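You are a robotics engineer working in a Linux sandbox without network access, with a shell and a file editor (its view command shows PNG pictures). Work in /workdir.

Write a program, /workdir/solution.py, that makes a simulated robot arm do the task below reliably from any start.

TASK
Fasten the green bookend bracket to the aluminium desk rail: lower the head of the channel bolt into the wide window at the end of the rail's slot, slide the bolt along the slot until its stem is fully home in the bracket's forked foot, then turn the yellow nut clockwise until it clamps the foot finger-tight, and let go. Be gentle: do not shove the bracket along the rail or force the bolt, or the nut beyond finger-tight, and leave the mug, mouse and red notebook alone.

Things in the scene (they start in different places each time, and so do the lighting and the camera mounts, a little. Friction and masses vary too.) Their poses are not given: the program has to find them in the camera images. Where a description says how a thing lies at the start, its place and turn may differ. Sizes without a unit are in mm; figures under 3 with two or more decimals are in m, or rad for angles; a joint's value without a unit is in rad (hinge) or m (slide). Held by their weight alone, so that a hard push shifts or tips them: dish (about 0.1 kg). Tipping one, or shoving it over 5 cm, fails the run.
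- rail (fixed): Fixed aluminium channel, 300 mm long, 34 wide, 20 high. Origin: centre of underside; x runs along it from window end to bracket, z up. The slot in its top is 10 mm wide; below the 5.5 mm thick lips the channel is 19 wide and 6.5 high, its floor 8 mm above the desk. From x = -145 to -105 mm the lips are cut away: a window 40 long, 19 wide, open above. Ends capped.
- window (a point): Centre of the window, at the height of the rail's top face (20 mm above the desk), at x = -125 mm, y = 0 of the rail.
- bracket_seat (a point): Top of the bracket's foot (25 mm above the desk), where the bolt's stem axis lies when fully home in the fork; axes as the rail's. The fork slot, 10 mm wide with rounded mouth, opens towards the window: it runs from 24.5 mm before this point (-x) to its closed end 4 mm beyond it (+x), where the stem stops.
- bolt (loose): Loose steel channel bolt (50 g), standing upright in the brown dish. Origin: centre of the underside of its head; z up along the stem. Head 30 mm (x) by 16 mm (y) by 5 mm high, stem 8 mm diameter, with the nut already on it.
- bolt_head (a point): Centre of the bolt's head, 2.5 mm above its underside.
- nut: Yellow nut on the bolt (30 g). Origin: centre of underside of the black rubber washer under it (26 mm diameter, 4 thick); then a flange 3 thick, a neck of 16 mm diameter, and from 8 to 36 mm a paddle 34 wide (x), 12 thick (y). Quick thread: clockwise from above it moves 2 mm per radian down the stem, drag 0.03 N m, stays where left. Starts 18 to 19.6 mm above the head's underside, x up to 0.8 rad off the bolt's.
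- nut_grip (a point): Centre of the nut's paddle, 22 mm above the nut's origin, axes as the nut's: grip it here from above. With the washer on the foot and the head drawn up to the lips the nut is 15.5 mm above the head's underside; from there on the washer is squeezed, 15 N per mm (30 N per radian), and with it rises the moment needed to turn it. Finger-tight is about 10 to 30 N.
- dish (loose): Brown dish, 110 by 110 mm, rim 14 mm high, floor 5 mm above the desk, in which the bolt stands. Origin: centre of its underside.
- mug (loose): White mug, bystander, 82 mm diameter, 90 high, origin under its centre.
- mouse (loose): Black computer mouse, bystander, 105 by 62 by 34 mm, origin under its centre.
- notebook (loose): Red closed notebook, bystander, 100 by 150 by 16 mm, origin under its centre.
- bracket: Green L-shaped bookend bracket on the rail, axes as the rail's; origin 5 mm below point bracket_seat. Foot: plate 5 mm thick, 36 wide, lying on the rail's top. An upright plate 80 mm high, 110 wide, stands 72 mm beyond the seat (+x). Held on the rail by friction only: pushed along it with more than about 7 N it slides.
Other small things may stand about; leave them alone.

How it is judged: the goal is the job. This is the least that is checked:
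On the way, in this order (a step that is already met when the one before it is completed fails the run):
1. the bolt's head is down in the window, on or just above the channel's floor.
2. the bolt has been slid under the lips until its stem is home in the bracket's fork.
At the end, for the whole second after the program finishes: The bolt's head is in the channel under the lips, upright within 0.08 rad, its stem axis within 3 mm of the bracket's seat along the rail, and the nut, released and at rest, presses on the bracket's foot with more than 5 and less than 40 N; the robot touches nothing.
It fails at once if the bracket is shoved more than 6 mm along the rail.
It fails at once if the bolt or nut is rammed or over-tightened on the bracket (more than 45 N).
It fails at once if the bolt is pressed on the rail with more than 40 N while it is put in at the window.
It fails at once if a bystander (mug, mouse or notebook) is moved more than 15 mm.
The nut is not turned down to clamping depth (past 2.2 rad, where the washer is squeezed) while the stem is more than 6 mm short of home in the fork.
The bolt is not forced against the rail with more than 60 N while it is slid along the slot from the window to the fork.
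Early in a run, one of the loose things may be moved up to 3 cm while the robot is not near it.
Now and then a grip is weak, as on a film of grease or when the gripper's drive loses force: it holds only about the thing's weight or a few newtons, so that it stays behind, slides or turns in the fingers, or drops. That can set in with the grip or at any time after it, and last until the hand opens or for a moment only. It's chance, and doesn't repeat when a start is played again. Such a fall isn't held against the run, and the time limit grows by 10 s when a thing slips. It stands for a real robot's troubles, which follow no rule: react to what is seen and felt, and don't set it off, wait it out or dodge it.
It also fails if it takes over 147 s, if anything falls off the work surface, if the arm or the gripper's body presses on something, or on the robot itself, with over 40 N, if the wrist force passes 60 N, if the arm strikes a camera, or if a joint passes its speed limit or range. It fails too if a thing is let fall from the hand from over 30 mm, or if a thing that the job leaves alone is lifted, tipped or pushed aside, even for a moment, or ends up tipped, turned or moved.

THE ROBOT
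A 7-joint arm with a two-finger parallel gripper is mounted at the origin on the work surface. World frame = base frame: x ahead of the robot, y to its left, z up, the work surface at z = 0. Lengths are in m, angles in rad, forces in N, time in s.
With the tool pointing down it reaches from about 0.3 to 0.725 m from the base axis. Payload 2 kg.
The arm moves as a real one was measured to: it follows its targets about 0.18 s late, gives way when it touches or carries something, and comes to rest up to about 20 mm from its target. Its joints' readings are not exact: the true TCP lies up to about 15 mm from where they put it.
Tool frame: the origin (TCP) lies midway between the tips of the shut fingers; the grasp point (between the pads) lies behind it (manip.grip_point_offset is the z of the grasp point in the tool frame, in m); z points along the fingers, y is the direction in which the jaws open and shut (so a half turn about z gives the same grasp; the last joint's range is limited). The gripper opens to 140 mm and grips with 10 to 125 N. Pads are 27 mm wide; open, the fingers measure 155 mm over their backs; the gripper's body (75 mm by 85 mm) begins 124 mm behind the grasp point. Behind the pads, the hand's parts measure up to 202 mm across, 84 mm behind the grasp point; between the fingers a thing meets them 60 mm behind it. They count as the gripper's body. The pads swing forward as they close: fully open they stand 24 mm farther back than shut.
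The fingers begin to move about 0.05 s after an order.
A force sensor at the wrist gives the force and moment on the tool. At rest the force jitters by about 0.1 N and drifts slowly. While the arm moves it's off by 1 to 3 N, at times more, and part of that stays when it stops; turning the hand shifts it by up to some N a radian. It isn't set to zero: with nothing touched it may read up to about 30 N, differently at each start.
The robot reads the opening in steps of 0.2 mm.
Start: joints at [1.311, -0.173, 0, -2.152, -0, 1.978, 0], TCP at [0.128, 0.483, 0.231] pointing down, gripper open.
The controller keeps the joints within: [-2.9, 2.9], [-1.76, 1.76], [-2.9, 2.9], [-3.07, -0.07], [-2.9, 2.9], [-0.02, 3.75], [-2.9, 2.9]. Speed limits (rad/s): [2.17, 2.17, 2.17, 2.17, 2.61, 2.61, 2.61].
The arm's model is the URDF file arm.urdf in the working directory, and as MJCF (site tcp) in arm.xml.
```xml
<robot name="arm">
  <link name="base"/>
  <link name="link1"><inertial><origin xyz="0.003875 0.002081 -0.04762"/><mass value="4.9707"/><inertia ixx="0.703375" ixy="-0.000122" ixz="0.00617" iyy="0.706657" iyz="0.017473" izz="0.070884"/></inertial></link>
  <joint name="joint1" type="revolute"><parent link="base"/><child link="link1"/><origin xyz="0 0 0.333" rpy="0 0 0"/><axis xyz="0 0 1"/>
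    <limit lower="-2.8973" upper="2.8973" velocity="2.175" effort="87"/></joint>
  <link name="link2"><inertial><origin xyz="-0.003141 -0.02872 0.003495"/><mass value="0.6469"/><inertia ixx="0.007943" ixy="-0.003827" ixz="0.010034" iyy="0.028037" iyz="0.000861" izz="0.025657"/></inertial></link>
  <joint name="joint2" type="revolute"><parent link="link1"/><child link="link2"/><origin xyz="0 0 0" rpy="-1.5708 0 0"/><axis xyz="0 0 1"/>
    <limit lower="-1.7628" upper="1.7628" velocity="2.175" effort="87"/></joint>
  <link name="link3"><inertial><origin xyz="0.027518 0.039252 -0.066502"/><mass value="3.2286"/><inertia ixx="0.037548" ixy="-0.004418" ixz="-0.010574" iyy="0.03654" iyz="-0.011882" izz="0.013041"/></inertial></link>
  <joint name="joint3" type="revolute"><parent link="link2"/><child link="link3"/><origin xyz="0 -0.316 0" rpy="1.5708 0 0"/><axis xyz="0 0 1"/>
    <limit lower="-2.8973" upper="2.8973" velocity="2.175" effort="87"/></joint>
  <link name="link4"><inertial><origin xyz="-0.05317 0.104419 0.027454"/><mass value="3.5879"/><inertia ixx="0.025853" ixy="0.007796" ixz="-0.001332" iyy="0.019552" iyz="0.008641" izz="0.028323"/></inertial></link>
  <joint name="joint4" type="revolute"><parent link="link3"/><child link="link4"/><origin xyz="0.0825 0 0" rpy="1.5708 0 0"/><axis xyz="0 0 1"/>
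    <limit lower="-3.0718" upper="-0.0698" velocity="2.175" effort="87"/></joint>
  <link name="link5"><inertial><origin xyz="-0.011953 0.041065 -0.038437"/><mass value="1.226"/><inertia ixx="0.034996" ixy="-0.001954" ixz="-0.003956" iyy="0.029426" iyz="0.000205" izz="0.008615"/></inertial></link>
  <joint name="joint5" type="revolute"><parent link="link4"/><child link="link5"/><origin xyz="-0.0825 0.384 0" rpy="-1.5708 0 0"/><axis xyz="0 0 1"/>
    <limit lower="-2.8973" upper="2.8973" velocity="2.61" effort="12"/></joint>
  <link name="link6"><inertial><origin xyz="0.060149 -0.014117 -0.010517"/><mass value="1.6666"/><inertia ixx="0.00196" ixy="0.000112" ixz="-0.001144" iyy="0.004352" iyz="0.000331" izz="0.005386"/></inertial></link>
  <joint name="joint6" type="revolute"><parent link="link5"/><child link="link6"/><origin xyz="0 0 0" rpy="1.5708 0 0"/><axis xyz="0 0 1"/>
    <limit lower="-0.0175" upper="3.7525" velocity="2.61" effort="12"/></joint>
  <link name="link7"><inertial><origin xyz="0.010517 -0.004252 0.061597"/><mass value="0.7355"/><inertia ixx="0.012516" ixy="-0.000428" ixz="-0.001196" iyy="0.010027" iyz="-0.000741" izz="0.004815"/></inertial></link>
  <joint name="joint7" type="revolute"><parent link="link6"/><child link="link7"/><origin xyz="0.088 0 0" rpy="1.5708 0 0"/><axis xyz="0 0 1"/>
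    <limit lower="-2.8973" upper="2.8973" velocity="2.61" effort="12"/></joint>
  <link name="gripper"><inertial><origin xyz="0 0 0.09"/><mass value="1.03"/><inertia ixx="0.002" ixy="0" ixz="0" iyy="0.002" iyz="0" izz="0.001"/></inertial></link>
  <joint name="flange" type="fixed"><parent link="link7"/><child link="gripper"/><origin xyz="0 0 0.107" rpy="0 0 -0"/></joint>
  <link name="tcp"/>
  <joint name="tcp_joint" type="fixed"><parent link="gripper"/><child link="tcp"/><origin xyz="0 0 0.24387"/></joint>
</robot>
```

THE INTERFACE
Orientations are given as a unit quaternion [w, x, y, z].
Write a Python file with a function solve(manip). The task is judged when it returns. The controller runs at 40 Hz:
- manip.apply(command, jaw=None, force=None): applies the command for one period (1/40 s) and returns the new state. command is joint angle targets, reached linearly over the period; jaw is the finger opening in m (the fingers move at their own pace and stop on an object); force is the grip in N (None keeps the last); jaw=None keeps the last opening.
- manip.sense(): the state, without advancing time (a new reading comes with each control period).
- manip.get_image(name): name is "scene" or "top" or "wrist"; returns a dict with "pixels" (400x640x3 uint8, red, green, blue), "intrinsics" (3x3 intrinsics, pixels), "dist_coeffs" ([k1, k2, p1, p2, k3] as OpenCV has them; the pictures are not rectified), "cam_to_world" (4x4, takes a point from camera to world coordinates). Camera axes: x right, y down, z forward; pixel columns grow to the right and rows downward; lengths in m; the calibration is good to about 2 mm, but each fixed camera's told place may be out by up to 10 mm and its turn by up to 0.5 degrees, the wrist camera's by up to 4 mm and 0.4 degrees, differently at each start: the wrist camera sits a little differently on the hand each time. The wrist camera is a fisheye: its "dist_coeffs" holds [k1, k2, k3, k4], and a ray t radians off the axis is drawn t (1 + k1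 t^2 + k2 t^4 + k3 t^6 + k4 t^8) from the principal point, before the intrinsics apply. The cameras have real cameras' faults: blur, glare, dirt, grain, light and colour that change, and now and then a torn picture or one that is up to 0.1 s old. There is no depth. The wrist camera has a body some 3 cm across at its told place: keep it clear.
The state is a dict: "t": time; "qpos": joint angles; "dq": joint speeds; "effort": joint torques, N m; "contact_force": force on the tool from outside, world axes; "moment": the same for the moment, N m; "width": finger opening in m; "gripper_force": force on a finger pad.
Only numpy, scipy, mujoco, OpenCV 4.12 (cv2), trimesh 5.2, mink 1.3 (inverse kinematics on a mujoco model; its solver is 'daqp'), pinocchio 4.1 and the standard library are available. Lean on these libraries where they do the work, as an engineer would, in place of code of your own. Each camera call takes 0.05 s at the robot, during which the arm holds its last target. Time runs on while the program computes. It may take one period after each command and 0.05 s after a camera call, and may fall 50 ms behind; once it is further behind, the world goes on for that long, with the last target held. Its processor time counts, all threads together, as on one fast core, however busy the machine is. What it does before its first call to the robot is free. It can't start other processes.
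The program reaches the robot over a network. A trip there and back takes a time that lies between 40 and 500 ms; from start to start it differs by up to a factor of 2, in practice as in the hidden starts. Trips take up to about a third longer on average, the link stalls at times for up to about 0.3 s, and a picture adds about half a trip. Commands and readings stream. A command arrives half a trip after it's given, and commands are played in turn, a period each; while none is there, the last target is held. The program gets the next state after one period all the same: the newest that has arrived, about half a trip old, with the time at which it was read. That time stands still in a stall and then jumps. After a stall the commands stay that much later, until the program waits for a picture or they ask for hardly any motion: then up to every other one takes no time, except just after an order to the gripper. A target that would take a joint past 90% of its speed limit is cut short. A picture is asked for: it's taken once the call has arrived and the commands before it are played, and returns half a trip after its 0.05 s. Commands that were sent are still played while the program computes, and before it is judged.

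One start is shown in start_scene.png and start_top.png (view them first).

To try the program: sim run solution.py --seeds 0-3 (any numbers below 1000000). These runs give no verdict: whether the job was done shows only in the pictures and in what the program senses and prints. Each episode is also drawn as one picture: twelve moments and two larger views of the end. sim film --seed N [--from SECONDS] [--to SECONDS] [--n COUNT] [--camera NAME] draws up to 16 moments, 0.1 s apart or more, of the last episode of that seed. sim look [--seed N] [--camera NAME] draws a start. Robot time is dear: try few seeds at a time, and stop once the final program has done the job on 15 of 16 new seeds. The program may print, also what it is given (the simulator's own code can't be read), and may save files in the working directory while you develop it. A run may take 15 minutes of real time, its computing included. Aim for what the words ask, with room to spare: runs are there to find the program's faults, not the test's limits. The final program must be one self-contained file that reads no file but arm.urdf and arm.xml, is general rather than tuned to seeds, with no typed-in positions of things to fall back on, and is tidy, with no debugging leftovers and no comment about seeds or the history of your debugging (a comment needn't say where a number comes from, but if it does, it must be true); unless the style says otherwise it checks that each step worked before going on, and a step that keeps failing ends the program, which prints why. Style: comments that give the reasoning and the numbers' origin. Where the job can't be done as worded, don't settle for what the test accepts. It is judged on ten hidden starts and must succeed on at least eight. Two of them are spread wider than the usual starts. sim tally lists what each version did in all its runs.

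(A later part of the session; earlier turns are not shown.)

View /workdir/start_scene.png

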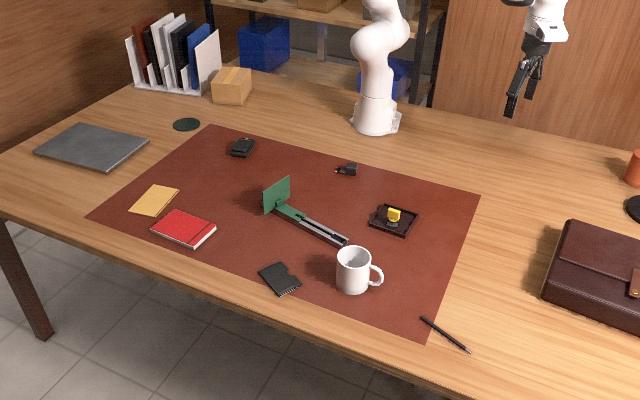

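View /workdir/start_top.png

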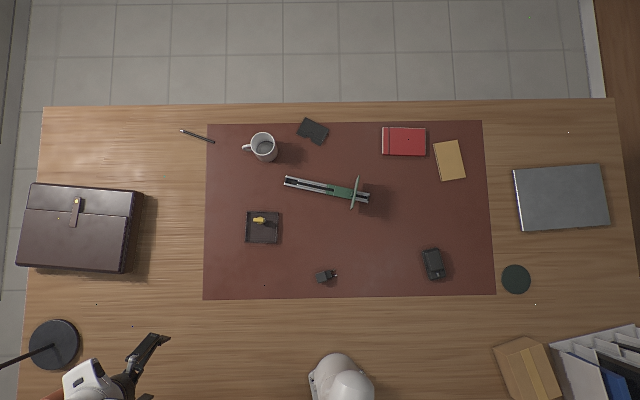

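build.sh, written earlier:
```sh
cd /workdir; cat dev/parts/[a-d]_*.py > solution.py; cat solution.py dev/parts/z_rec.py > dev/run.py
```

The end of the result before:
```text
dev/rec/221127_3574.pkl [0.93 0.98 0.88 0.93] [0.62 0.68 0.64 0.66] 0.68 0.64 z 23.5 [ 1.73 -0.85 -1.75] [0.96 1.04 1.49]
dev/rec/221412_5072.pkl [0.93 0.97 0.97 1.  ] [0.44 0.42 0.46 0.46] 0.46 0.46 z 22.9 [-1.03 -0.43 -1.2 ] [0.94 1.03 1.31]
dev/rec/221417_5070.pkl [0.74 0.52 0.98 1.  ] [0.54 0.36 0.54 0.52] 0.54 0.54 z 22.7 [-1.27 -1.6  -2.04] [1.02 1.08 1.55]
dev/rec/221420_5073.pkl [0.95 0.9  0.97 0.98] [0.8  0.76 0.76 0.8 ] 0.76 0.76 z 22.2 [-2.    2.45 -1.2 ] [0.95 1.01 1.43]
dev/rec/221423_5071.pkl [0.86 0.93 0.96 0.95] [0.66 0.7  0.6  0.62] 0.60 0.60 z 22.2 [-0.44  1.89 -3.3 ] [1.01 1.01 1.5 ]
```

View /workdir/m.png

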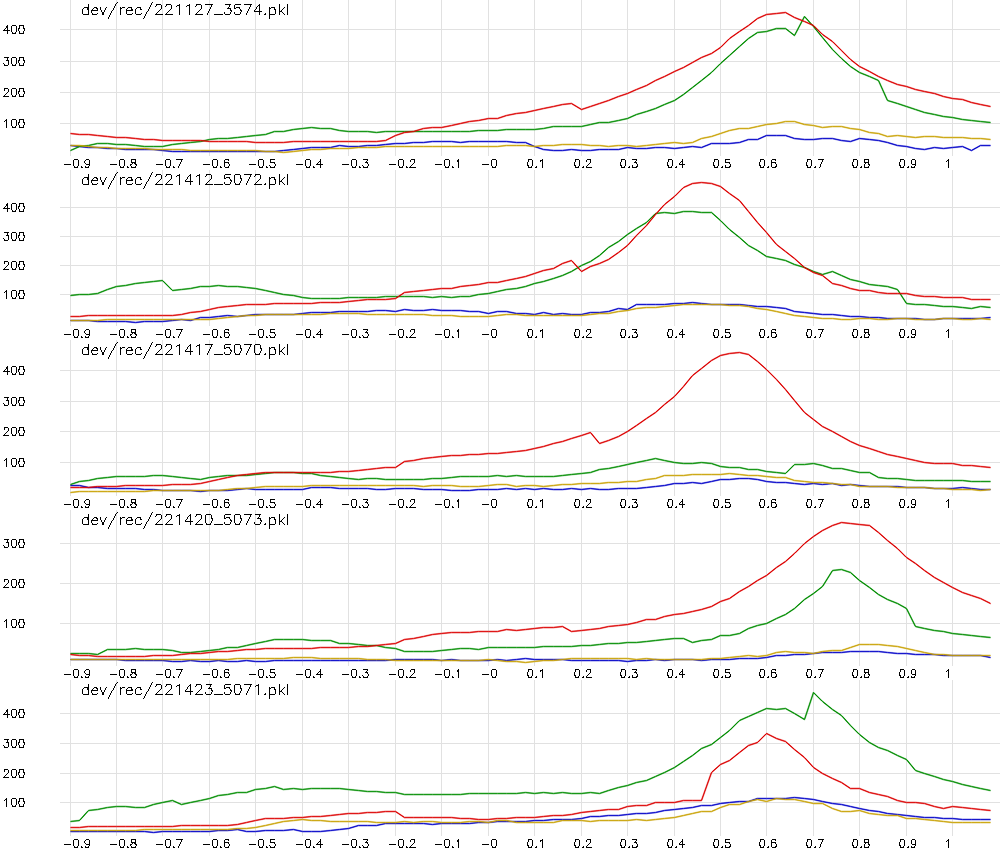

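```bash
cd /workdir && python3 dev/show.py dev/rec/221417_5070.pkl 4 13; cp m.png m3.png;  python3 dev/show.py dev/rec/221423_5071.pkl 4 13; python3 -c "
import cv2,numpy as np
cv2.imwrite('m.png',np.vstack([cv2.imread('m3.png'),cv2.imread('m.png')]))"
```

View /workdir/m.png

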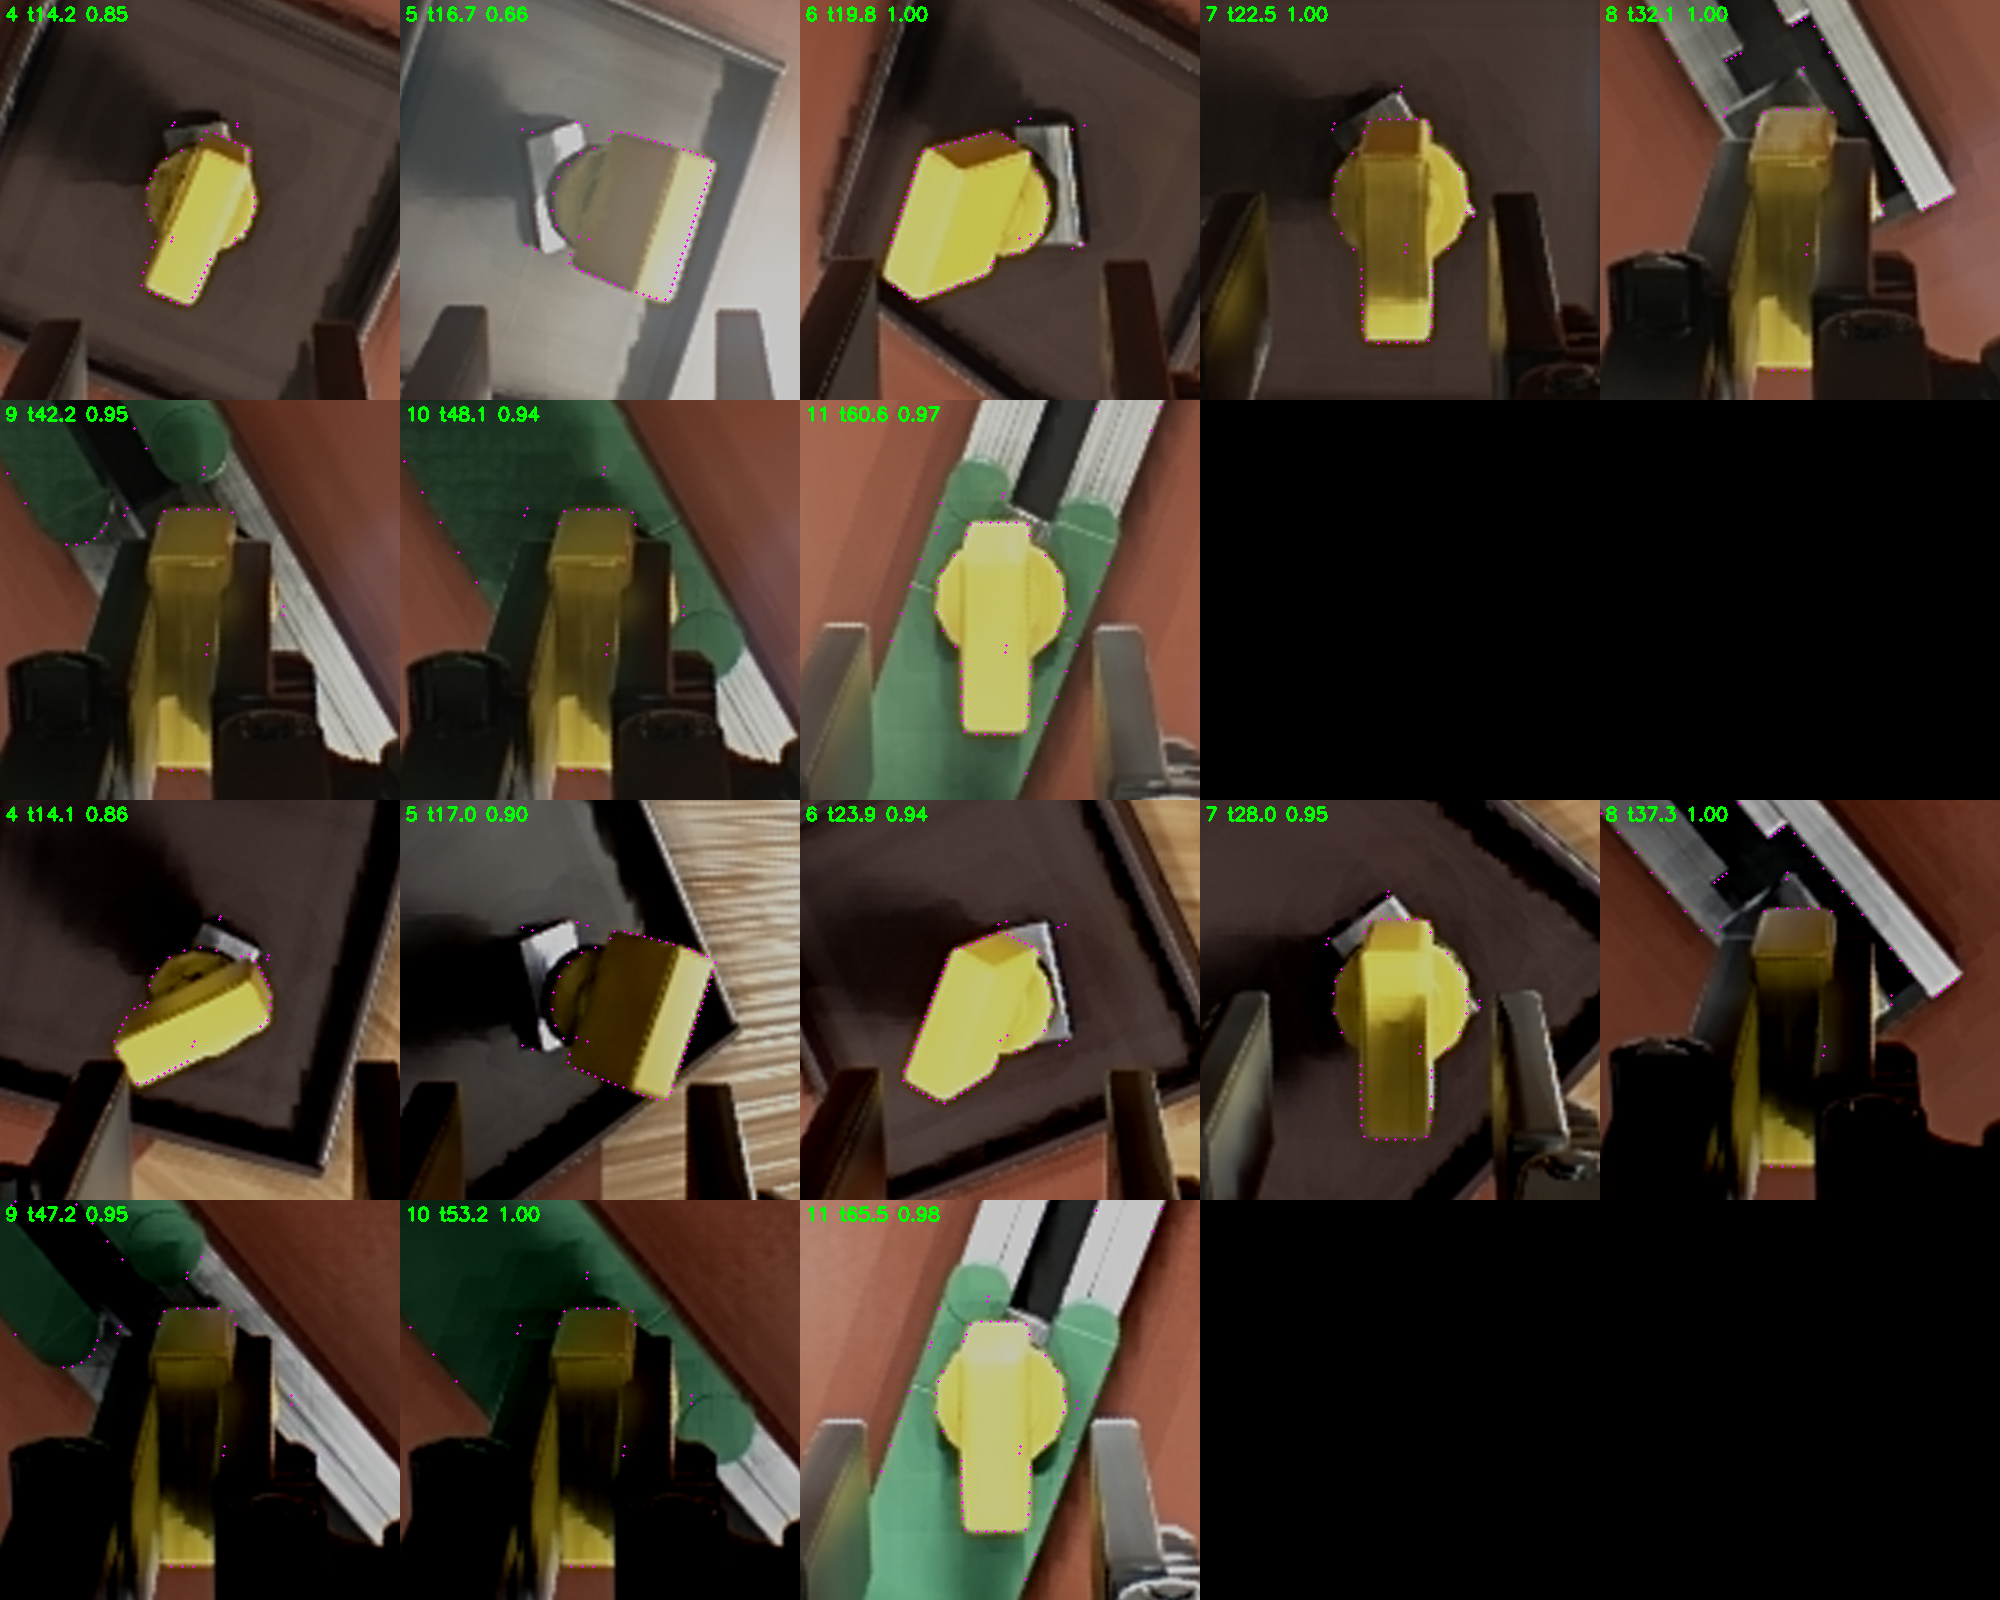

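```bash
cd /workdir && python3 dev/forces.py dev/rec/221420_5073.pkl 0 66
```

View /workdir/m2.png

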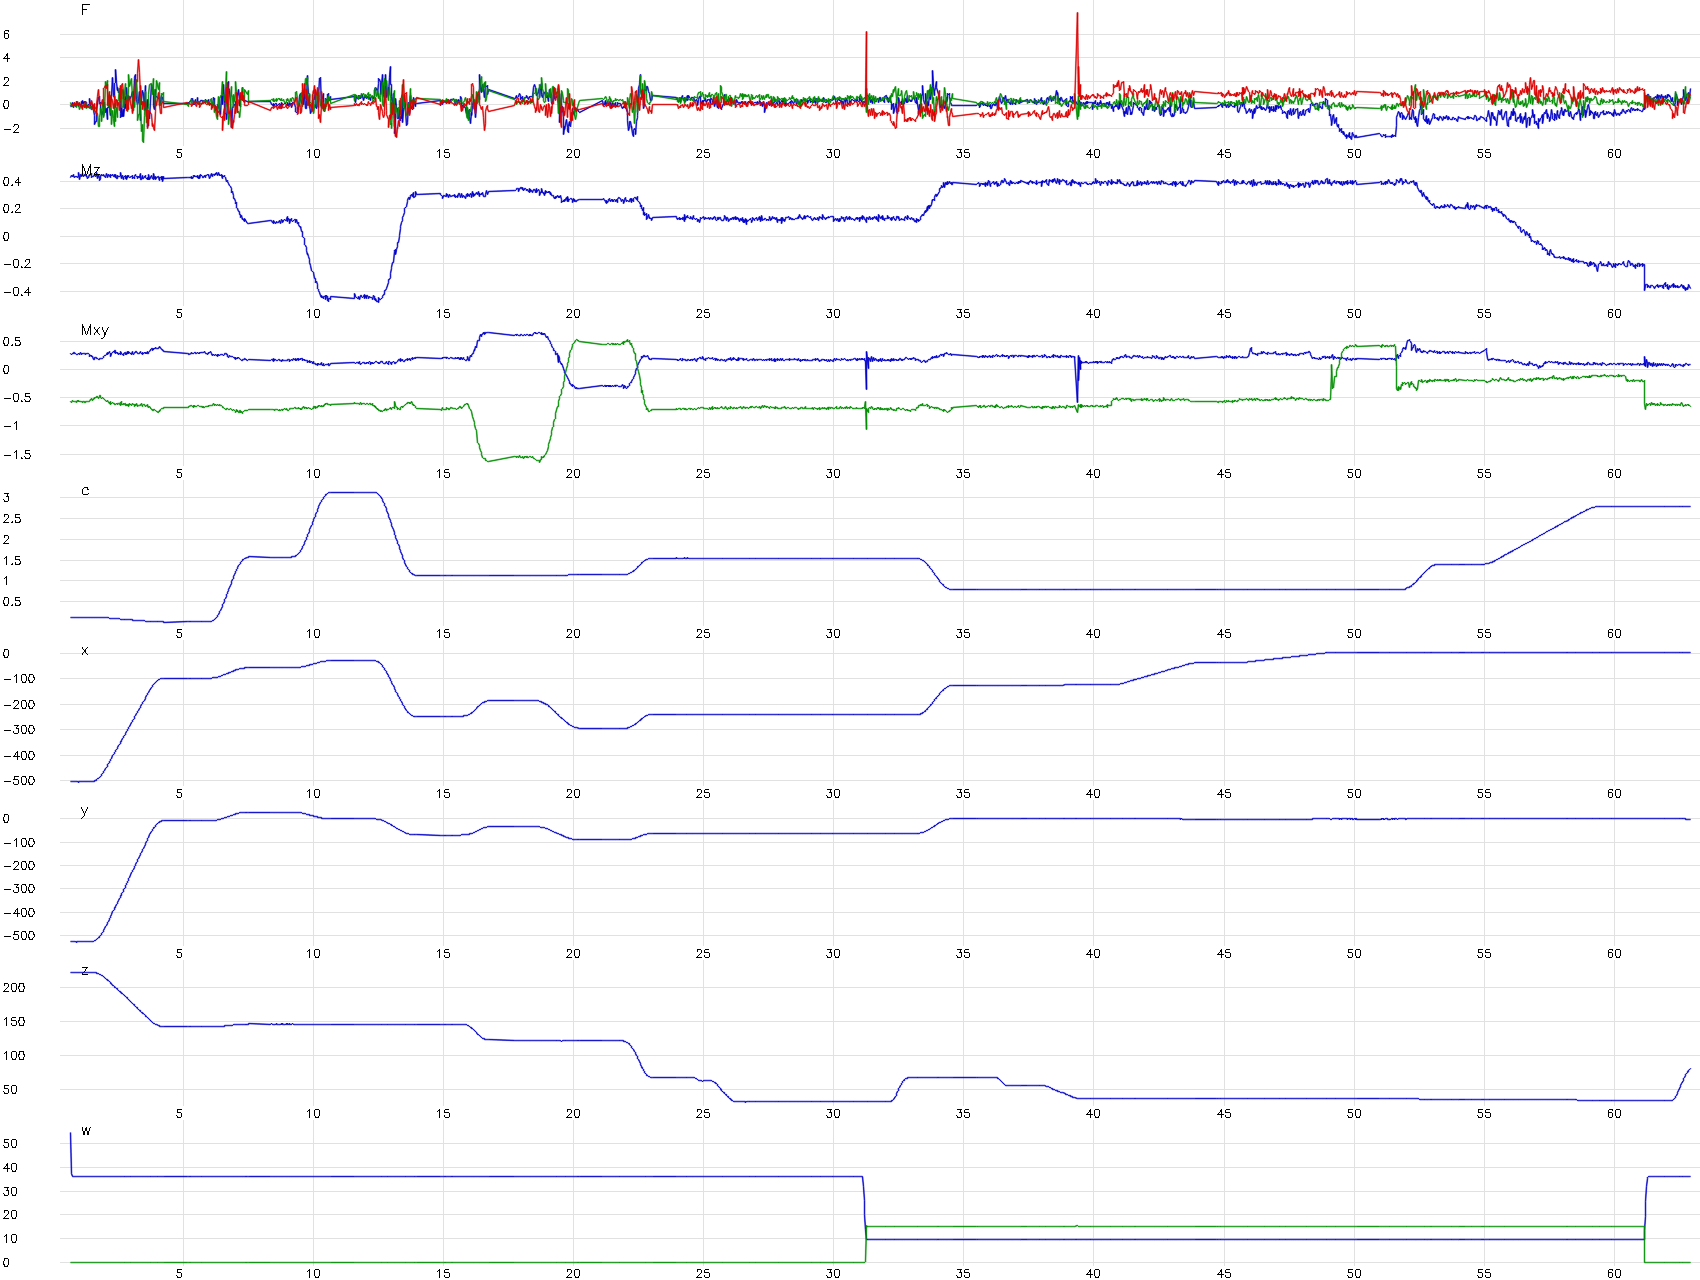

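```bash
cd /workdir && cat > dev/t_mom.py <<'EOF'
import sys,pickle,glob,os
exec(open('solution.py').read());sys.path.insert(0,'dev');from plot import plot
P=[]
for fn in sorted(glob.glob('dev/rec/*.pkl'))[int(sys.argv[1]):int(sys.argv[2])]:
    log,ims,fits=pickle.load(open(fn,'rb'));a=Arm();sc=Scene(a);sc.x=fits[-1]['x'];R=sc.rail()
    g=lambda k:np.array([l[1][k] for l in log]);t=g('t');c=np.array([wrap(np.pi-yaw_of(inv(R)@a.forward(q+sc.x[6:13]))-1.5)+1.5 for q in g('qpos')]);M=g('moment')[:,2]
    s=(t>ims[1][2]['t'])&(t<ims[3][2]['t']);B=np.c_[c*0+1,np.cos(c),np.sin(c)];co=np.linalg.lstsq(B[s],M[s],rcond=None)[0];r=M-B@co
    e=(t>ims[-2][2]['t']);P.append((fn,[(c[s],r[s]),(c[e],r[e])]))
plot(P,W=1200,H=220)
EOF
python3 dev/t_mom.py 0 5
```

View /workdir/m.png

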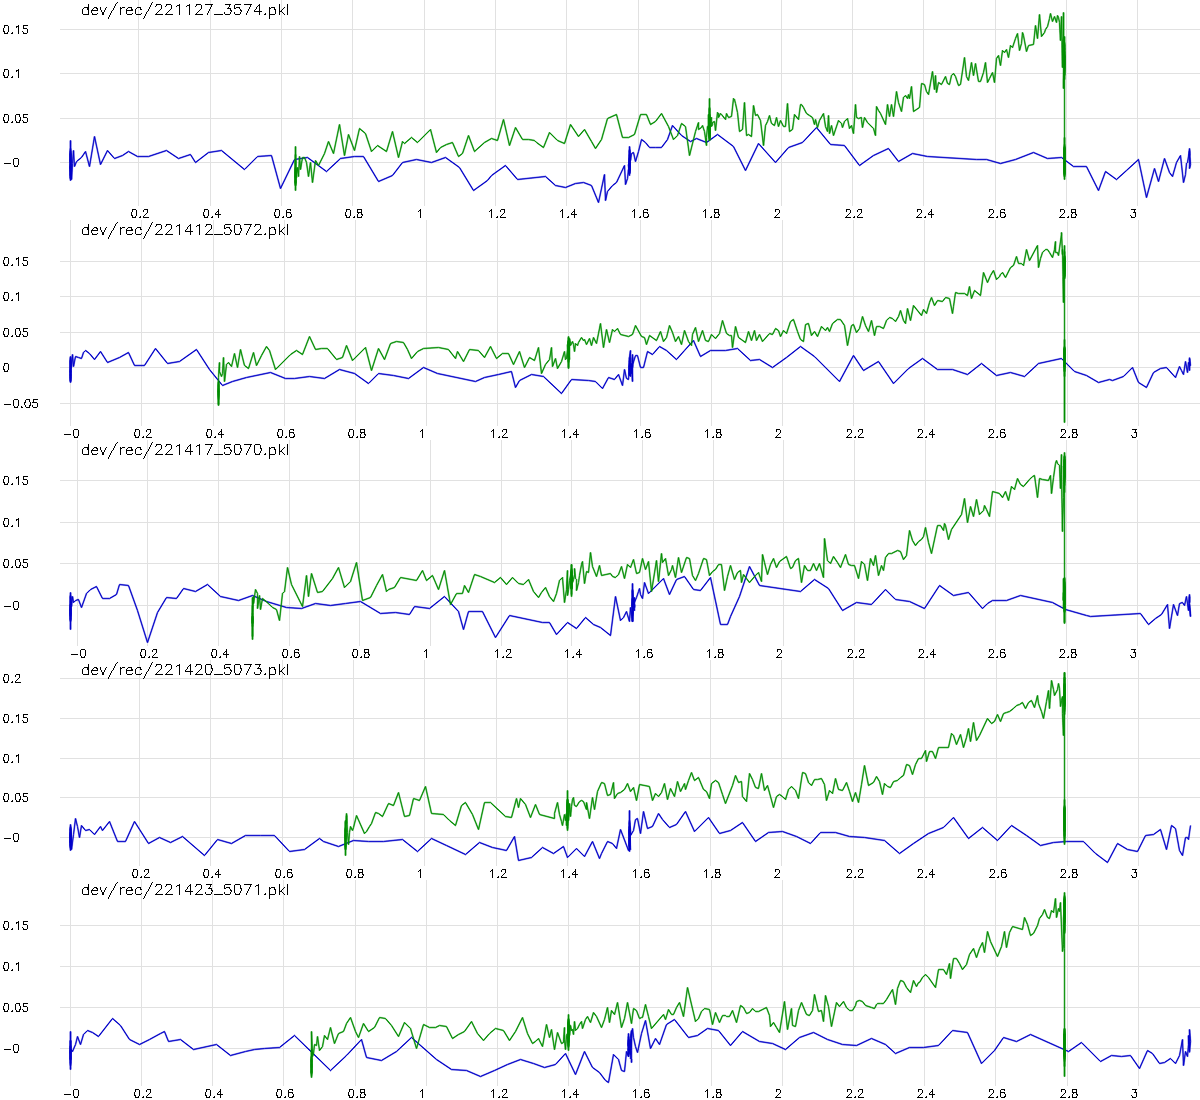

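```bash
cd /workdir && python3 - <<'EOF'
def sub(s,a,b):
    assert s.count(a)==1,(s.count(a),a);return s.replace(a,b)
def between(s,a,b,new):
    i=s.index(a);j=s.index(b,i);return s[:i]+new+s[j:]
p='/workdir/dev/parts/c_vision.py';s=open(p).read()
s=between(s,"    def slip(self","    def find_rail",'''    def nut_in_place(self, view):
        """Whether the two ends of the held paddle, all that shows of it, are where they were.

        Shade and glare can drain an end of its yellow, so an edge in any channel will do, unless
        a far stronger yellow one lies a little farther off.
        """
        frames = self.frames(view)
        pixels, normals = view.normals(frames["nut"], self.visible_edges(view, frames, "nut"))
        steps = np.arange(-20, 21)
        profiles = sample(view.channels, pixels[:, None] + steps[:, None] * normals[:, None])
        ends = [end for end in (normals[:, 1] > 0.8, normals[:, 1] < -0.8) if end.any()]
        falls = [-np.gradient(profiles[end].mean(0), axis=0) for end in ends]
        print("DBG", [(round(float(np.abs(f[np.abs(steps) <= 2]).max() / f[:, YELLOW].max()),2), int(steps[f[:, YELLOW].argmax()])) for f in falls])
        return all(np.abs(fall[np.abs(steps) <= 2]).max() > 0.3 * fall[:, YELLOW].max() for fall in falls)

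''')
s=sub(s,'''        across = np.arange(-3''','''        feet = [side - 5 * MM * np.eye(10)[2] for side in sides]
        edges = np.vstack(sides + feet)
        starts = np.cumsum([0] + [len(line) for line in sides + feet])[:-1]
        across = np.arange(-3''')
s=between(s,"            eye = inv(seen)[:3, 3]\n            feet","        return evidence",'''            eye = inv(seen)[:3, 3]
            # The foot of a side is an edge of its own only as far as that side faces the camera.
            weights = np.where(edges[:, 2] > MM, 1, np.clip(2 * edges[:, 6:9] @ eye / eye[2] - 0.5, 0, 1))
            pixels, normals = view.normals(seen, edges)
            profile = sample(brightness, pixels + across * normals)
            steps = (profile[4:] - profile[:-4]) * weights * view.clear(pixels, hidden)
            evidence[k] = np.abs(np.add.reduceat(steps, starts, axis=1)).max(0).sum()
''')
s=sub(s,"max(3, 0.2 * np.median(peak))","max(2, 0.1 * np.median(peak))")
open(p,'w').write(s)

p='/workdir/dev/parts/d_job.py';s=open(p).read()
s=between(s,"    # Angles of the nut","    def __init__",'''    # Angles of the nut, clockwise from the rail. In line with the head it is 19.6 mm up, and it
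    # bears on the foot at 15.5 mm, 2.05 rad on; the head adds 0.1 rad of play in the channel. The
    # moment is measured to start rising at 2.25 rad. At 30 N per rad, 10 to 30 N follow from that.
    LOOSE, BEARING = 1.0, 2.25
    FINGER_TIGHT = (BEARING + 10 / 30, BEARING + 30 / 30)
    TIGHT = BEARING + 19 / 30
    # The moment is measured as 0.05 N m before bearing, and rises by 0.24 N m per rad after it.
    CLAMPING_MOMENT, MOMENT_LIMIT = 0.11, 0.29

''')
s=sub(s,"        self.tight_angle = self.BEARING + self.SQUEEZE\n","")
s=sub(s,"GRIP_HEIGHT = 13","GRIP_HEIGHT = 14")
s=sub(s,"        good = 0\n","        good, sweep = 0, None\n")
s=sub(s,"first=not good) for _ in range(2))\n","first=not good) for _ in range(2))\n            sweep = sweep or len(arm.states)\n")
s=sub(s,'''        self.say(f"rail at''','''        # The zero of the moment sensor swings with the hand's yaw by more than the nut's whole
        # moment. The hand has just turned freely through the same range as it will on the nut.
        states = arm.states[sweep:]
        self.moment_zero = np.linalg.lstsq([self.yaw_terms(state) for state in states],
                                           [state["moment"][2] for state in states], rcond=None)[0]
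        self.say(f"rail at''')
s=sub(s,'''    def grip_changed(''','''    def yaw_terms(self, state):
        return np.append(self.arm.forward(state["qpos"])[:2, 0], 1)

    def turning_moment(self):
        return np.mean([state["moment"][2] - self.yaw_terms(state) @ self.moment_zero
                        for state in self.arm.states[-5:]])

    def grip_changed(''')
s=between(s,"    def measure_twist","    # ---- where the bolt",'''    def look_aslant(self, yaw, lean):
        """A picture of the nut with the hand at yaw, leaning sideways as far as it can."""
        target = shift(*transform(self.scene.nut(), np.array([0, 0, 15 * MM]))) @ turn(yaw) @ DOWN
        for share in (1, 0.6, 0):
            with contextlib.suppress(OutOfReach):
                self.arm.move(target @ pose(rotvec=(share * lean, 0, 0)) @ shift(z=-0.11))
                break
        view = View(self.arm, "wrist")
        self.scene.fit(view, ("nut",), radii=(10, 5, 3, 2))
        return view

    def measure_twist(self):
        """How far the nut is turned from the head, which shows only in slanting views.

        Glare or shade may spoil the view from one side, so there are at least two.
        """
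        scene = self.scene
        twists, evidence = np.arange(-0.9, 1.0, 0.02), 0
        # The head is some 0.4 rad on from the paddle; look at its long sides first.
        for count, (yaw, lean) in enumerate([(0.4, 0.6), (0.4, -0.6), (-0.3, -0.6), (-0.3, 0.6)]):
            evidence += scene.head_evidence(self.look_aslant(yaw_of(scene.nut()) + yaw, lean), twists)
            if count and evidence.max() > 2.2 * np.median(evidence):
                scene.twist = twists[gaussian_filter1d(evidence, 1.5).argmax()]
                self.say(f"bolt at {np.round(scene.nut()[:3, 3], 4)}, nut {scene.twist:.2f} rad from the head DBG {evidence.max()/np.median(evidence):.1f}")
                return
        raise Setback("the bolt's head cannot be made out")

''')
s=between(s,'''            self.say(f"DBG slip''','''                scene.fit(view, ("nut", *names))''','''            self.say(f"DBG w {self.arm.state['width']/MM:.1f} f {self.arm.state['gripper_force']:.0f}")
            if scene.nut_in_place(view):
''')
s=sub(s,"if arm.miss(grasp()) > 0.5 * MM:\n            arm.place(grasp())","if arm.miss(grasp()) > MM:\n            arm.place(grasp(), tolerance=MM)")
s=sub(s,"        self.tare()\n        arm.free, arm.jaw","        arm.free, arm.jaw")
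s=sub(s,"CHANNEL_FLOOR + 3.5 * MM","(CHANNEL_FLOOR + RAIL_TOP) / 2")
s=sub(s,"self.LOOSE + 0.1","self.LOOSE")
s=sub(s,"scene.seat + 7 * MM, 0.012","scene.seat + 4 * MM, 0.01")
s=between(s,"    def tighten","    def let_go",'''    def tighten(self):
        """Turn to the angle that gives about 19 N; the moment confirms the clamping and limits it."""
        self.arm.push = self.scene.rail()[:3, :3] @ [1.0, 0, -1.0]  # 1 N keeps the stem home
        moments = [0.0]

        def too_hard():
            moments.append(self.turning_moment())
            return moments[-1] > self.MOMENT_LIMIT

        for angle in (self.TIGHT, self.FINGER_TIGHT[1] - 0.1):
            self.turn_nut(angle, 0.4, too_hard)
            self.say(f"nut turned to {self.angle:.2f} rad with {max(moments):.2f} N m")
            if max(moments) > self.CLAMPING_MOMENT:
                return
        raise Setback("the nut does not bear on the foot")

''')
s=sub(s,"abs(angle - self.tight_angle) > 0.2","not self.FINGER_TIGHT[0] < angle < self.FINGER_TIGHT[1]")
open(p,'w').write(s)
p='/workdir/dev/parts/a_head.py';s=open(p).read()
s=sub(s,"from scipy.spatial.transform","from scipy.ndimage import gaussian_filter1d\nfrom scipy.spatial.transform");open(p,'w').write(s)
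EOF
sh dev/build.sh; time sim run dev/run.py --seeds 6-13
```

```text
seed 6: ran (143.36 s, 1.15 s of it while the program computed)
  peaks (forces smoothed over 0.04 s; joint_speed as a share of its limit): {'wrist_N': 11.43, 'joint_speed': 0.61}
  printed:
     10.4 s  rail at [ 0.561 -0.054], seat at x = 51.1 mm
     13.6 s  DBG overlap 0.85 share 0.95
     22.1 s  bolt at [0.4378 0.2599 0.0227], nut 0.76 rad from the head DBG 5.0
     33.2 s  DBG w 9.2 f 60
    DBG [(2.3, 1), (1.0, 0)]
     37.2 s  head lowered to 6.0 mm DBG [-125.3293516     0.64954104    5.97260237] 1.2
     43.4 s  DBG w 9.2 f 60
    DBG [(2.38, 0), (1.73, 0)]
     49.7 s  DBG w 9.2 f 60
    DBG [(2.27, 0), (1.0, 0)]
     49.7 s  stem 0.4 mm from home, resisting with 1.6 N DBG seat 50.2
     56.6 s  nut turned to -0.27 rad with 0.19 N m
     60.0 s  released: stem -0.6 mm from home, nut at -0.27 rad DBG seat 50.3 z 22.5 trip 0.32
     60.0 s  the bolt is not as it should be; starting again from a new grip
     66.3 s  DBG overlap 0.88 share 0.72
     73.9 s  DBG w 9.3 f 62
    DBG [(1.0, 1), (1.59, -13)]
     73.9 s  stem 2.5 mm from home, resisting with 3.3 N DBG seat 50.4
     76.7 s  DBG w 9.3 f 63
    DBG [(1.0, 0), (1.47, -13)]
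     76.7 s  stem 2.7 mm from home, resisting with -1.0 N DBG seat 50.4
     79.5 s  DBG w 9.3 f 63
    DBG [(1.0, 0), (1.6, -12)]
     79.5 s  stem 2.5 mm from home, resisting with -1.0 N DBG seat 50.4
     81.1 s  the bolt sticks in the slot; starting again from a new grip
     85.2 s  DBG overlap 0.86 share 0.87
     90.8 s  the fingers closed to 19.0 mm, not on the paddle; starting again from a new grip
     95.2 s  DBG overlap 0.87 share 0.88
    100.9 s  the fingers closed to 19.6 mm, not on the paddle; starting again from a new grip
    105.2 s  DBG overlap 0.85 share 0.82
    113.0 s  DBG w 9.3 f 63
    DBG [(1.0, 1), (1.72, -14)]
    113.0 s  stem 2.1 mm from home, resisting with 3.0 N DBG seat 50.5
    115.9 s  DBG w 9.3 f 63
    DBG [(1.0, 0), (1.5, 0)]
    115.9 s  stem 2.5 mm from home, resisting with -1.0 N DBG seat 50.5
    118.7 s  DBG w 9.3 f 63
    DBG [(1.0, 0), (1.71, -13)]
    118.7 s  stem 2.5 mm from home, resisting with -0.9 N DBG seat 50.4
    120.3 s  the bolt sticks in the slot; starting again from a new grip
    124.5 s  DBG overlap 0.85 share 0.82
    132.1 s  DBG w 9.3 f 65
    DBG [(1.0, 2), (1.63, -1)]
    132.1 s  stem 2.7 mm from home, resisting with 3.2 N DBG seat 50.6
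    134.9 s  DBG w 9.3 f 66
    DBG [(1.12, 0), (1.66, -12)]
    134.9 s  stem 2.7 mm from home, resisting with -0.7 N DBG seat 50.6
    137.7 s  DBG w 9.3 f 66
    DBG [(1.39, 1), (1.54, 0)]
    137.7 s  stem 2.8 mm from home, resisting with -0.6 N DBG seat 50.6
    139.3 s  the bolt sticks in the slot; starting again from a new grip
    141.7 s  giving up: six grips were not enough
    saved dev/rec/221782_10057.pkl
seed 7: ran (127.01 s, 1.06 s of it while the program computed)
  peaks (forces smoothed over 0.04 s; joint_speed as a share of its limit): {'wrist_N': 11.57, 'joint_speed': 0.62}
  printed:
     11.4 s  rail at [ 0.548 -0.131], seat at x = 16.8 mm
     14.6 s  DBG overlap 0.90 share 0.75
     26.6 s  bolt at [0.499  0.1892 0.0169], nut 0.34 rad from the head DBG 4.8
     37.8 s  DBG w 9.3 f 60
    DBG [(2.75, 2), (1.91, -2)]
     42.2 s  head lowered to 6.5 mm DBG [-125.22589075    0.76181753    6.48709116] 1.5
     47.4 s  DBG w 9.3 f 60
    DBG [(1.18, -1), (1.03, 0)]
     54.0 s  DBG w 9.3 f 60
    DBG [(1.4, 0), (1.61, 0)]
     54.0 s  stem 0.8 mm from home, resisting with 2.0 N DBG seat 15.8
     62.1 s  nut turned to -0.27 rad with 0.18 N m
     65.9 s  released: stem -0.6 mm from home, nut at -0.28 rad DBG seat 15.9 z 21.9 trip 0.45
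     65.9 s  the bolt is not as it should be; starting again from a new grip
     72.7 s  DBG overlap 0.76 share 0.85
     78.8 s  the fingers closed to 20.7 mm, not on the paddle; starting again from a new grip
     83.6 s  DBG overlap 0.77 share 0.95
     89.8 s  the fingers closed to 20.7 mm, not on the paddle; starting again from a new grip
     94.6 s  DBG overlap 0.76 share 0.92
    100.8 s  the fingers closed to 20.5 mm, not on the paddle; starting again from a new grip
    105.7 s  DBG overlap 0.78 share 0.78
    111.7 s  the fingers closed to 20.5 mm, not on the paddle; starting again from a new grip
    116.4 s  DBG overlap 0.76 share 0.89
    122.5 s  the fingers closed to 20.5 mm, not on the paddle; starting again from a new grip
    125.2 s  giving up: six grips were not enough
    saved dev/rec/221744_10058.pkl
seed 8: ran (113.84 s, 0.91 s of it while the program computed)
  peaks (forces smoothed over 0.04 s; joint_speed as a share of its limit): {'wrist_N': 7.57, 'joint_speed': 0.61}
  printed:
     10.2 s  rail at [ 0.519 -0.015], seat at x = 46.4 mm
     13.2 s  DBG overlap 0.87 share 0.92
     20.8 s  bolt at [0.3727 0.2448 0.0266], nut 0.14 rad from the head DBG 4.8
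     30.8 s  DBG w 9.2 f 60
    DBG [(2.18, -2), (1.0, -1)]
     34.8 s  head lowered to 8.1 mm DBG [-124.92718154    1.04573285    8.12077252] 2.9
     40.8 s  DBG w 9.2 f 60
    DBG [(1.0, -1), (1.13, -1)]
     46.9 s  DBG w 9.2 f 60
    DBG [(1.0, -1), (1.71, -1)]
     46.9 s  stem 0.8 mm from home, resisting with 2.1 N DBG seat 45.0
     55.4 s  nut turned to -0.27 rad with 0.17 N m
     58.8 s  released: stem -0.9 mm from home, nut at -0.27 rad DBG seat 45.0 z 22.1 trip 0.30
     58.8 s  the bolt is not as it should be; starting again from a new grip
     65.0 s  DBG overlap 0.88 share 0.72
     70.6 s  the fingers closed to 20.3 mm, not on the paddle; starting again from a new grip
     74.8 s  DBG overlap 0.86 share 0.71
     80.4 s  the fingers closed to 20.3 mm, not on the paddle; starting again from a new grip
     84.7 s  DBG overlap 0.86 share 0.62
     90.2 s  the fingers closed to 20.3 mm, not on the paddle; starting again from a new grip
     94.5 s  DBG overlap 0.89 share 0.72
    100.0 s  the fingers closed to 20.3 mm, not on the paddle; starting again from a new grip
    104.3 s  DBG overlap 0.88 share 0.72
    109.8 s  the fingers closed to 19.8 mm, not on the paddle; starting again from a new grip
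    112.2 s  giving up: six grips were not enough
    saved dev/rec/221731_10061.pkl
seed 9: ran (123.05 s, 1.0 s of it while the program computed)
  peaks (forces smoothed over 0.04 s; joint_speed as a share of its limit): {'wrist_N': 6.78, 'joint_speed': 0.62}
  printed:
     11.5 s  rail at [ 0.672 -0.141], seat at x = 38.0 mm
     15.3 s  DBG overlap 0.76 share 0.87
     23.9 s  bolt at [0.4893 0.3423 0.0218], nut 0.66 rad from the head DBG 5.6
     35.6 s  DBG w 9.3 f 60
    DBG [(2.43, 1), (4.09, -14)]
     39.8 s  head lowered to 8.4 mm DBG [-124.94033028    1.00351003    8.3858875 ] 2.9
     45.6 s  DBG w 9.3 f 60
    DBG [(2.48, 0), (2.29, 0)]
     52.3 s  DBG w 9.3 f 60
    DBG [(2.26, 0), (1.82, 1)]
     52.3 s  stem 0.4 mm from home, resisting with 1.6 N DBG seat 37.2
     59.6 s  nut turned to -0.26 rad with 0.17 N m
     63.4 s  released: stem -0.2 mm from home, nut at -0.27 rad DBG seat 37.3 z 23.1 trip 0.43
     63.4 s  the bolt is not as it should be; starting again from a new grip
     70.0 s  DBG overlap 0.74 share 0.82
     78.2 s  DBG w 9.5 f 102
    DBG [(1.0, 1), (1.81, 0)]
     78.2 s  stem 1.4 mm from home, resisting with 1.7 N DBG seat 36.9
     83.9 s  nut turned to 1.28 rad with 0.31 N m
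     87.7 s  released: stem 0.1 mm from home, nut at 1.28 rad DBG seat 37.1 z 18.0 trip 0.45
     87.7 s  the bolt is not as it should be; starting again from a new grip
     91.9 s  DBG overlap 0.61 share 0.55
     92.6 s  DBG overlap 0.60 share 0.63
    105.5 s  DBG w 9.0 f 61
    DBG [(2.42, -1), (1.49, -1)]
    105.5 s  stem -0.4 mm from home, resisting with 1.6 N DBG seat 37.1
    110.0 s  nut turned to 1.20 rad with 0.32 N m
    114.1 s  released: stem 0.3 mm from home, nut at 1.21 rad DBG seat 37.3 z 23.8 trip 0.44
    114.1 s  the bolt is not as it should be; starting again from a new grip
    118.3 s  DBG overlap 0.59 share 0.42
    119.0 s  DBG overlap 0.60 share 0.44
    120.7 s  DBG overlap 0.59 share 0.49
    121.4 s  DBG overlap 0.59 share 0.45
    121.4 s  giving up: the bolt is nowhere to be seen
    saved dev/rec/221746_10062.pkl
seed 10: ran (130.31 s, 0.73 s of it while the program computed)
  peaks (forces smoothed over 0.04 s; joint_speed as a share of its limit): {'wrist_N': 10.08, 'joint_speed': 0.62}
  printed:
     11.7 s  rail at [ 0.553 -0.157], seat at x = 27.8 mm
     15.9 s  DBG overlap 0.88 share 0.93
     24.9 s  bolt at [0.393  0.4075 0.0275], nut 0.62 rad from the head DBG 3.8
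     38.8 s  DBG w 9.2 f 60
    DBG [(2.37, 0), (3.59, -1)]
     43.2 s  head lowered to 10.7 mm DBG [-124.65789751    0.33078542   10.71025898] 5.1
     48.9 s  DBG w 9.2 f 60
    DBG [(2.46, 0), (1.36, -1)]
     55.6 s  DBG w 9.2 f 60
    DBG [(2.36, 0), (1.14, 0)]
     55.6 s  stem -0.4 mm from home, resisting with 1.8 N DBG seat 27.2
     63.1 s  nut turned to -0.26 rad with 0.17 N m
     67.3 s  released: stem 0.8 mm from home, nut at -0.27 rad DBG seat 27.1 z 25.7 trip 0.55
     67.3 s  the bolt is not as it should be; starting again from a new grip
     74.4 s  DBG overlap 0.83 share 0.82
     80.6 s  the fingers closed to 19.0 mm, not on the paddle; starting again from a new grip
     85.6 s  DBG overlap 0.85 share 0.84
     91.9 s  the fingers closed to 20.3 mm, not on the paddle; starting again from a new grip
     96.9 s  DBG overlap 0.85 share 0.73
    103.2 s  the fingers closed to 20.5 mm, not on the paddle; starting again from a new grip
    108.1 s  DBG overlap 0.83 share 0.82
    114.4 s  the fingers closed to 20.5 mm, not on the paddle; starting again from a new grip
    119.3 s  DBG overlap 0.83 share 0.76
    125.6 s  the fingers closed to 20.7 mm, not on the paddle; starting again from a new grip
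    128.4 s  giving up: six grips were not enough
    saved dev/rec/221892_14266.pkl
seed 11: ran (117.72 s, 1.01 s of it while the program computed)
  peaks (forces smoothed over 0.04 s; joint_speed as a share of its limit): {'wrist_N': 12.48, 'joint_speed': 0.62}
  printed:
     10.7 s  rail at [ 0.629 -0.064], seat at x = 8.9 mm
     13.8 s  DBG overlap 0.91 share 0.88
     23.5 s  bolt at [0.5137 0.2143 0.0264], nut 0.24 rad from the head DBG 4.2
     34.9 s  DBG w 9.0 f 60
    DBG [(4.35, 1), (1.61, -1)]
     38.9 s  head lowered to 11.8 mm DBG [-125.31273331    0.46798397   11.78177359] 5.2
     43.6 s  DBG w 9.0 f 60
    DBG [(0.78, -3), (1.1, -1)]
     49.9 s  DBG w 9.0 f 60
    DBG [(1.0, -2), (1.56, -1)]
     49.9 s  stem 0.1 mm from home, resisting with 1.4 N DBG seat 8.4
     58.2 s  nut turned to -0.27 rad with 0.15 N m
     61.6 s  released: stem -0.4 mm from home, nut at -0.27 rad DBG seat 8.4 z 23.5 trip 0.33
     61.6 s  the bolt is not as it should be; starting again from a new grip
     68.0 s  DBG overlap 0.85 share 0.97
     73.8 s  the fingers closed to 20.5 mm, not on the paddle; starting again from a new grip
     78.1 s  DBG overlap 0.86 share 0.88
     83.8 s  the fingers closed to 20.5 mm, not on the paddle; starting again from a new grip
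     88.1 s  DBG overlap 0.85 share 0.79
     93.7 s  the fingers closed to 20.5 mm, not on the paddle; starting again from a new grip
     98.0 s  DBG overlap 0.85 share 0.92
    103.7 s  the fingers closed to 20.5 mm, not on the paddle; starting again from a new grip
    108.0 s  DBG overlap 0.87 share 0.90
    113.6 s  the fingers closed to 20.1 mm, not on the paddle; starting again from a new grip
    116.0 s  giving up: six grips were not enough
    saved dev/rec/221889_14850.pkl
seed 12: stopped at 147.01 s: out of time (147.01 s, 0.89 s of it while the program computed)
  peaks (forces smoothed over 0.04 s; joint_speed as a share of its limit): {'wrist_N': 8.11, 'joint_speed': 0.62}
  printed:
     10.2 s  rail at [0.458 0.053], seat at x = 18.9 mm
     13.6 s  DBG overlap 0.86 share 0.95
     19.3 s  bolt at [0.5209 0.3598 0.0237], nut 0.20 rad from the head DBG 4.4
     29.3 s  DBG w 9.3 f 60
    DBG [(2.19, 1), (1.0, 0)]
     34.5 s  head lowered to 6.8 mm DBG [-125.57568536    0.50808134    6.80152871] 2.4
     39.6 s  DBG w 9.3 f 60
    DBG [(1.0, -1), (1.0, 0)]
     46.0 s  DBG w 9.3 f 60
    DBG [(1.0, 0), (1.96, -1)]
     46.0 s  stem 0.4 mm from home, resisting with 2.5 N DBG seat 18.1
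     54.4 s  nut turned to -0.26 rad with 0.18 N m
     58.0 s  released: stem -1.0 mm from home, nut at -0.27 rad DBG seat 18.1 z 21.7 trip 0.38
     58.0 s  the bolt is not as it should be; starting again from a new grip
     64.6 s  DBG overlap 0.84 share 0.95
     72.5 s  DBG w 9.3 f 79
    DBG [(1.0, 2), (1.44, 0)]
     72.5 s  stem 1.3 mm from home, resisting with 3.0 N DBG seat 17.9
     77.5 s  nut turned to 1.20 rad with 0.31 N m
     81.0 s  released: stem 0.3 mm from home, nut at 1.19 rad DBG seat 18.3 z 17.4 trip 0.36
     81.0 s  the bolt is not as it should be; starting again from a new grip
     85.1 s  DBG overlap 0.63 share 0.79
     95.6 s  DBG w 9.0 f 60
    DBG [(3.56, -2), (1.94, 0)]
     95.6 s  stem -0.5 mm from home, resisting with 1.3 N DBG seat 18.4
     97.2 s  nut turned to 0.68 rad with 0.31 N m
    101.0 s  released: stem -0.4 mm from home, nut at 0.65 rad DBG seat 18.4 z 23.0 trip 0.39
    101.0 s  the bolt is not as it should be; starting again from a new grip
    105.2 s  DBG overlap 0.85 share 0.97
    113.0 s  DBG w 9.3 f 60
    DBG [(2.56, 0), (1.65, 0)]
    113.0 s  stem 0.9 mm from home, resisting with 1.9 N DBG seat 18.3
    114.7 s  nut turned to 0.85 rad with 0.30 N m
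    118.3 s  released: stem 0.5 mm from home, nut at 0.86 rad DBG seat 18.4 z 19.1 trip 0.37
    118.3 s  the bolt is not as it should be; starting again from a new grip
    122.4 s  DBG overlap 0.65 share 0.85
    130.3 s  DBG w 9.3 f 60
    DBG [(2.5, 0), (1.4, 0)]
    130.3 s  stem 0.4 mm from home, resisting with 2.5 N DBG seat 18.1
    132.0 s  nut turned to 1.06 rad with 0.31 N m
    135.7 s  released: stem 0.1 mm from home, nut at 1.06 rad DBG seat 18.2 z 19.5 trip 0.38
    135.7 s  the bolt is not as it should be; starting again from a new grip
    139.7 s  DBG overlap 0.68 share 0.89
    saved dev/rec/221943_14927.pkl
seed 13: stopped at 147.01 s: out of time (147.01 s, 1.02 s of it while the program computed)
  peaks (forces smoothed over 0.04 s; joint_speed as a share of its limit): {'wrist_N': 16.52, 'joint_speed': 0.62}
  printed:
     10.7 s  rail at [ 0.612 -0.126], seat at x = 6.0 mm
     14.3 s  DBG overlap 0.87 share 0.77
     21.3 s  bolt at [0.5325 0.352  0.0252], nut 0.38 rad from the head DBG 5.2
     32.7 s  DBG w 9.3 f 60
    DBG [(2.29, -1), (2.69, -13)]
     39.1 s  head lowered to 8.0 mm DBG [-125.02900253    0.59305745    7.97270669] 2.5
     43.7 s  DBG w 9.3 f 60
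    DBG [(1.0, -2), (1.55, -1)]
     49.9 s  DBG w 9.3 f 60
    DBG [(1.0, -1), (1.53, -1)]
     49.9 s  stem 0.5 mm from home, resisting with 1.6 N DBG seat 4.9
     57.9 s  nut turned to -0.26 rad with 0.19 N m
     61.3 s  released: stem -0.8 mm from home, nut at -0.27 rad DBG seat 4.9 z 21.8 trip 0.35
     61.3 s  the bolt is not as it should be; starting again from a new grip
     67.7 s  DBG overlap 0.85 share 0.95
     75.5 s  DBG w 9.3 f 61
    DBG [(1.0, 1), (1.85, 0)]
     75.5 s  stem 2.8 mm from home, resisting with 2.6 N DBG seat 5.1
     78.3 s  DBG w 9.3 f 61
    DBG [(1.26, 1), (1.79, 0)]
     78.3 s  stem 2.7 mm from home, resisting with -0.9 N DBG seat 5.2
     81.2 s  DBG w 9.3 f 61
    DBG [(1.75, 1), (1.83, 0)]
     81.2 s  stem 2.6 mm from home, resisting with -0.8 N DBG seat 5.2
     82.8 s  the bolt sticks in the slot; starting again from a new grip
     87.1 s  DBG overlap 0.86 share 0.82
     94.7 s  DBG w 9.5 f 71
    DBG [(1.81, 0), (1.88, 0)]
     94.7 s  stem 1.8 mm from home, resisting with 1.8 N DBG seat 5.2
     97.6 s  DBG w 9.5 f 71
    DBG [(1.52, 0), (1.82, 0)]
     97.6 s  stem 1.8 mm from home, resisting with -0.5 N DBG seat 5.2
    100.5 s  DBG w 9.5 f 71
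    DBG [(1.46, 0), (1.81, 0)]
    100.5 s  stem 1.8 mm from home, resisting with -0.4 N DBG seat 5.2
    102.2 s  the bolt sticks in the slot; starting again from a new grip
    106.4 s  DBG overlap 0.85 share 0.85
    114.2 s  DBG w 9.3 f 63
    DBG [(1.77, 2), (1.88, 0)]
    114.2 s  stem 2.7 mm from home, resisting with 2.0 N DBG seat 5.3
    117.1 s  DBG w 9.3 f 63
    DBG [(2.23, 0), (1.87, 1)]
    117.1 s  stem 2.6 mm from home, resisting with -0.9 N DBG seat 5.3
    120.0 s  DBG w 9.3 f 63
    DBG [(2.12, 0), (1.77, 0)]
    120.0 s  stem 2.5 mm from home, resisting with -0.7 N DBG seat 5.3
    121.7 s  the bolt sticks in the slot; starting again from a new grip
    126.0 s  DBG overlap 0.86 share 0.80
    133.8 s  DBG w 9.3 f 62
    DBG [(1.95, 1), (1.78, 0)]
    133.8 s  stem 2.4 mm from home, resisting with 1.9 N DBG seat 5.3
    136.6 s  DBG w 9.3 f 62
    DBG [(2.18, 0), (1.75, 0)]
    136.6 s  stem 2.3 mm from home, resisting with -0.9 N DBG seat 5.3
    139.6 s  DBG w 9.3 f 62
    DBG [(2.21, 0), (1.73, 0)]
    139.6 s  stem 2.3 mm from home, resisting with -0.8 N DBG seat 5.3
    141.3 s  the bolt sticks in the slot; starting again from a new grip
    145.5 s  DBG overlap 0.86 share 0.90
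    saved dev/rec/221986_16234.pkl
seed 6 drawn, picture: /workdir/pics/film_14_6.png
seed 7 drawn, picture: /workdir/pics/film_14_7.png
seed 8 drawn, picture: /workdir/pics/film_14_8.png
seed 9 drawn, picture: /workdir/pics/film_14_9.png
seed 10 drawn, picture: /workdir/pics/film_14_10.png
seed 11 drawn, picture: /workdir/pics/film_14_11.png
seed 12 drawn, picture: /workdir/pics/film_14_12.png
seed 13 drawn, picture: /workdir/pics/film_14_13.png
8 run

real	6m37.804s
user	0m0.063s
sys	0m0.008s
```

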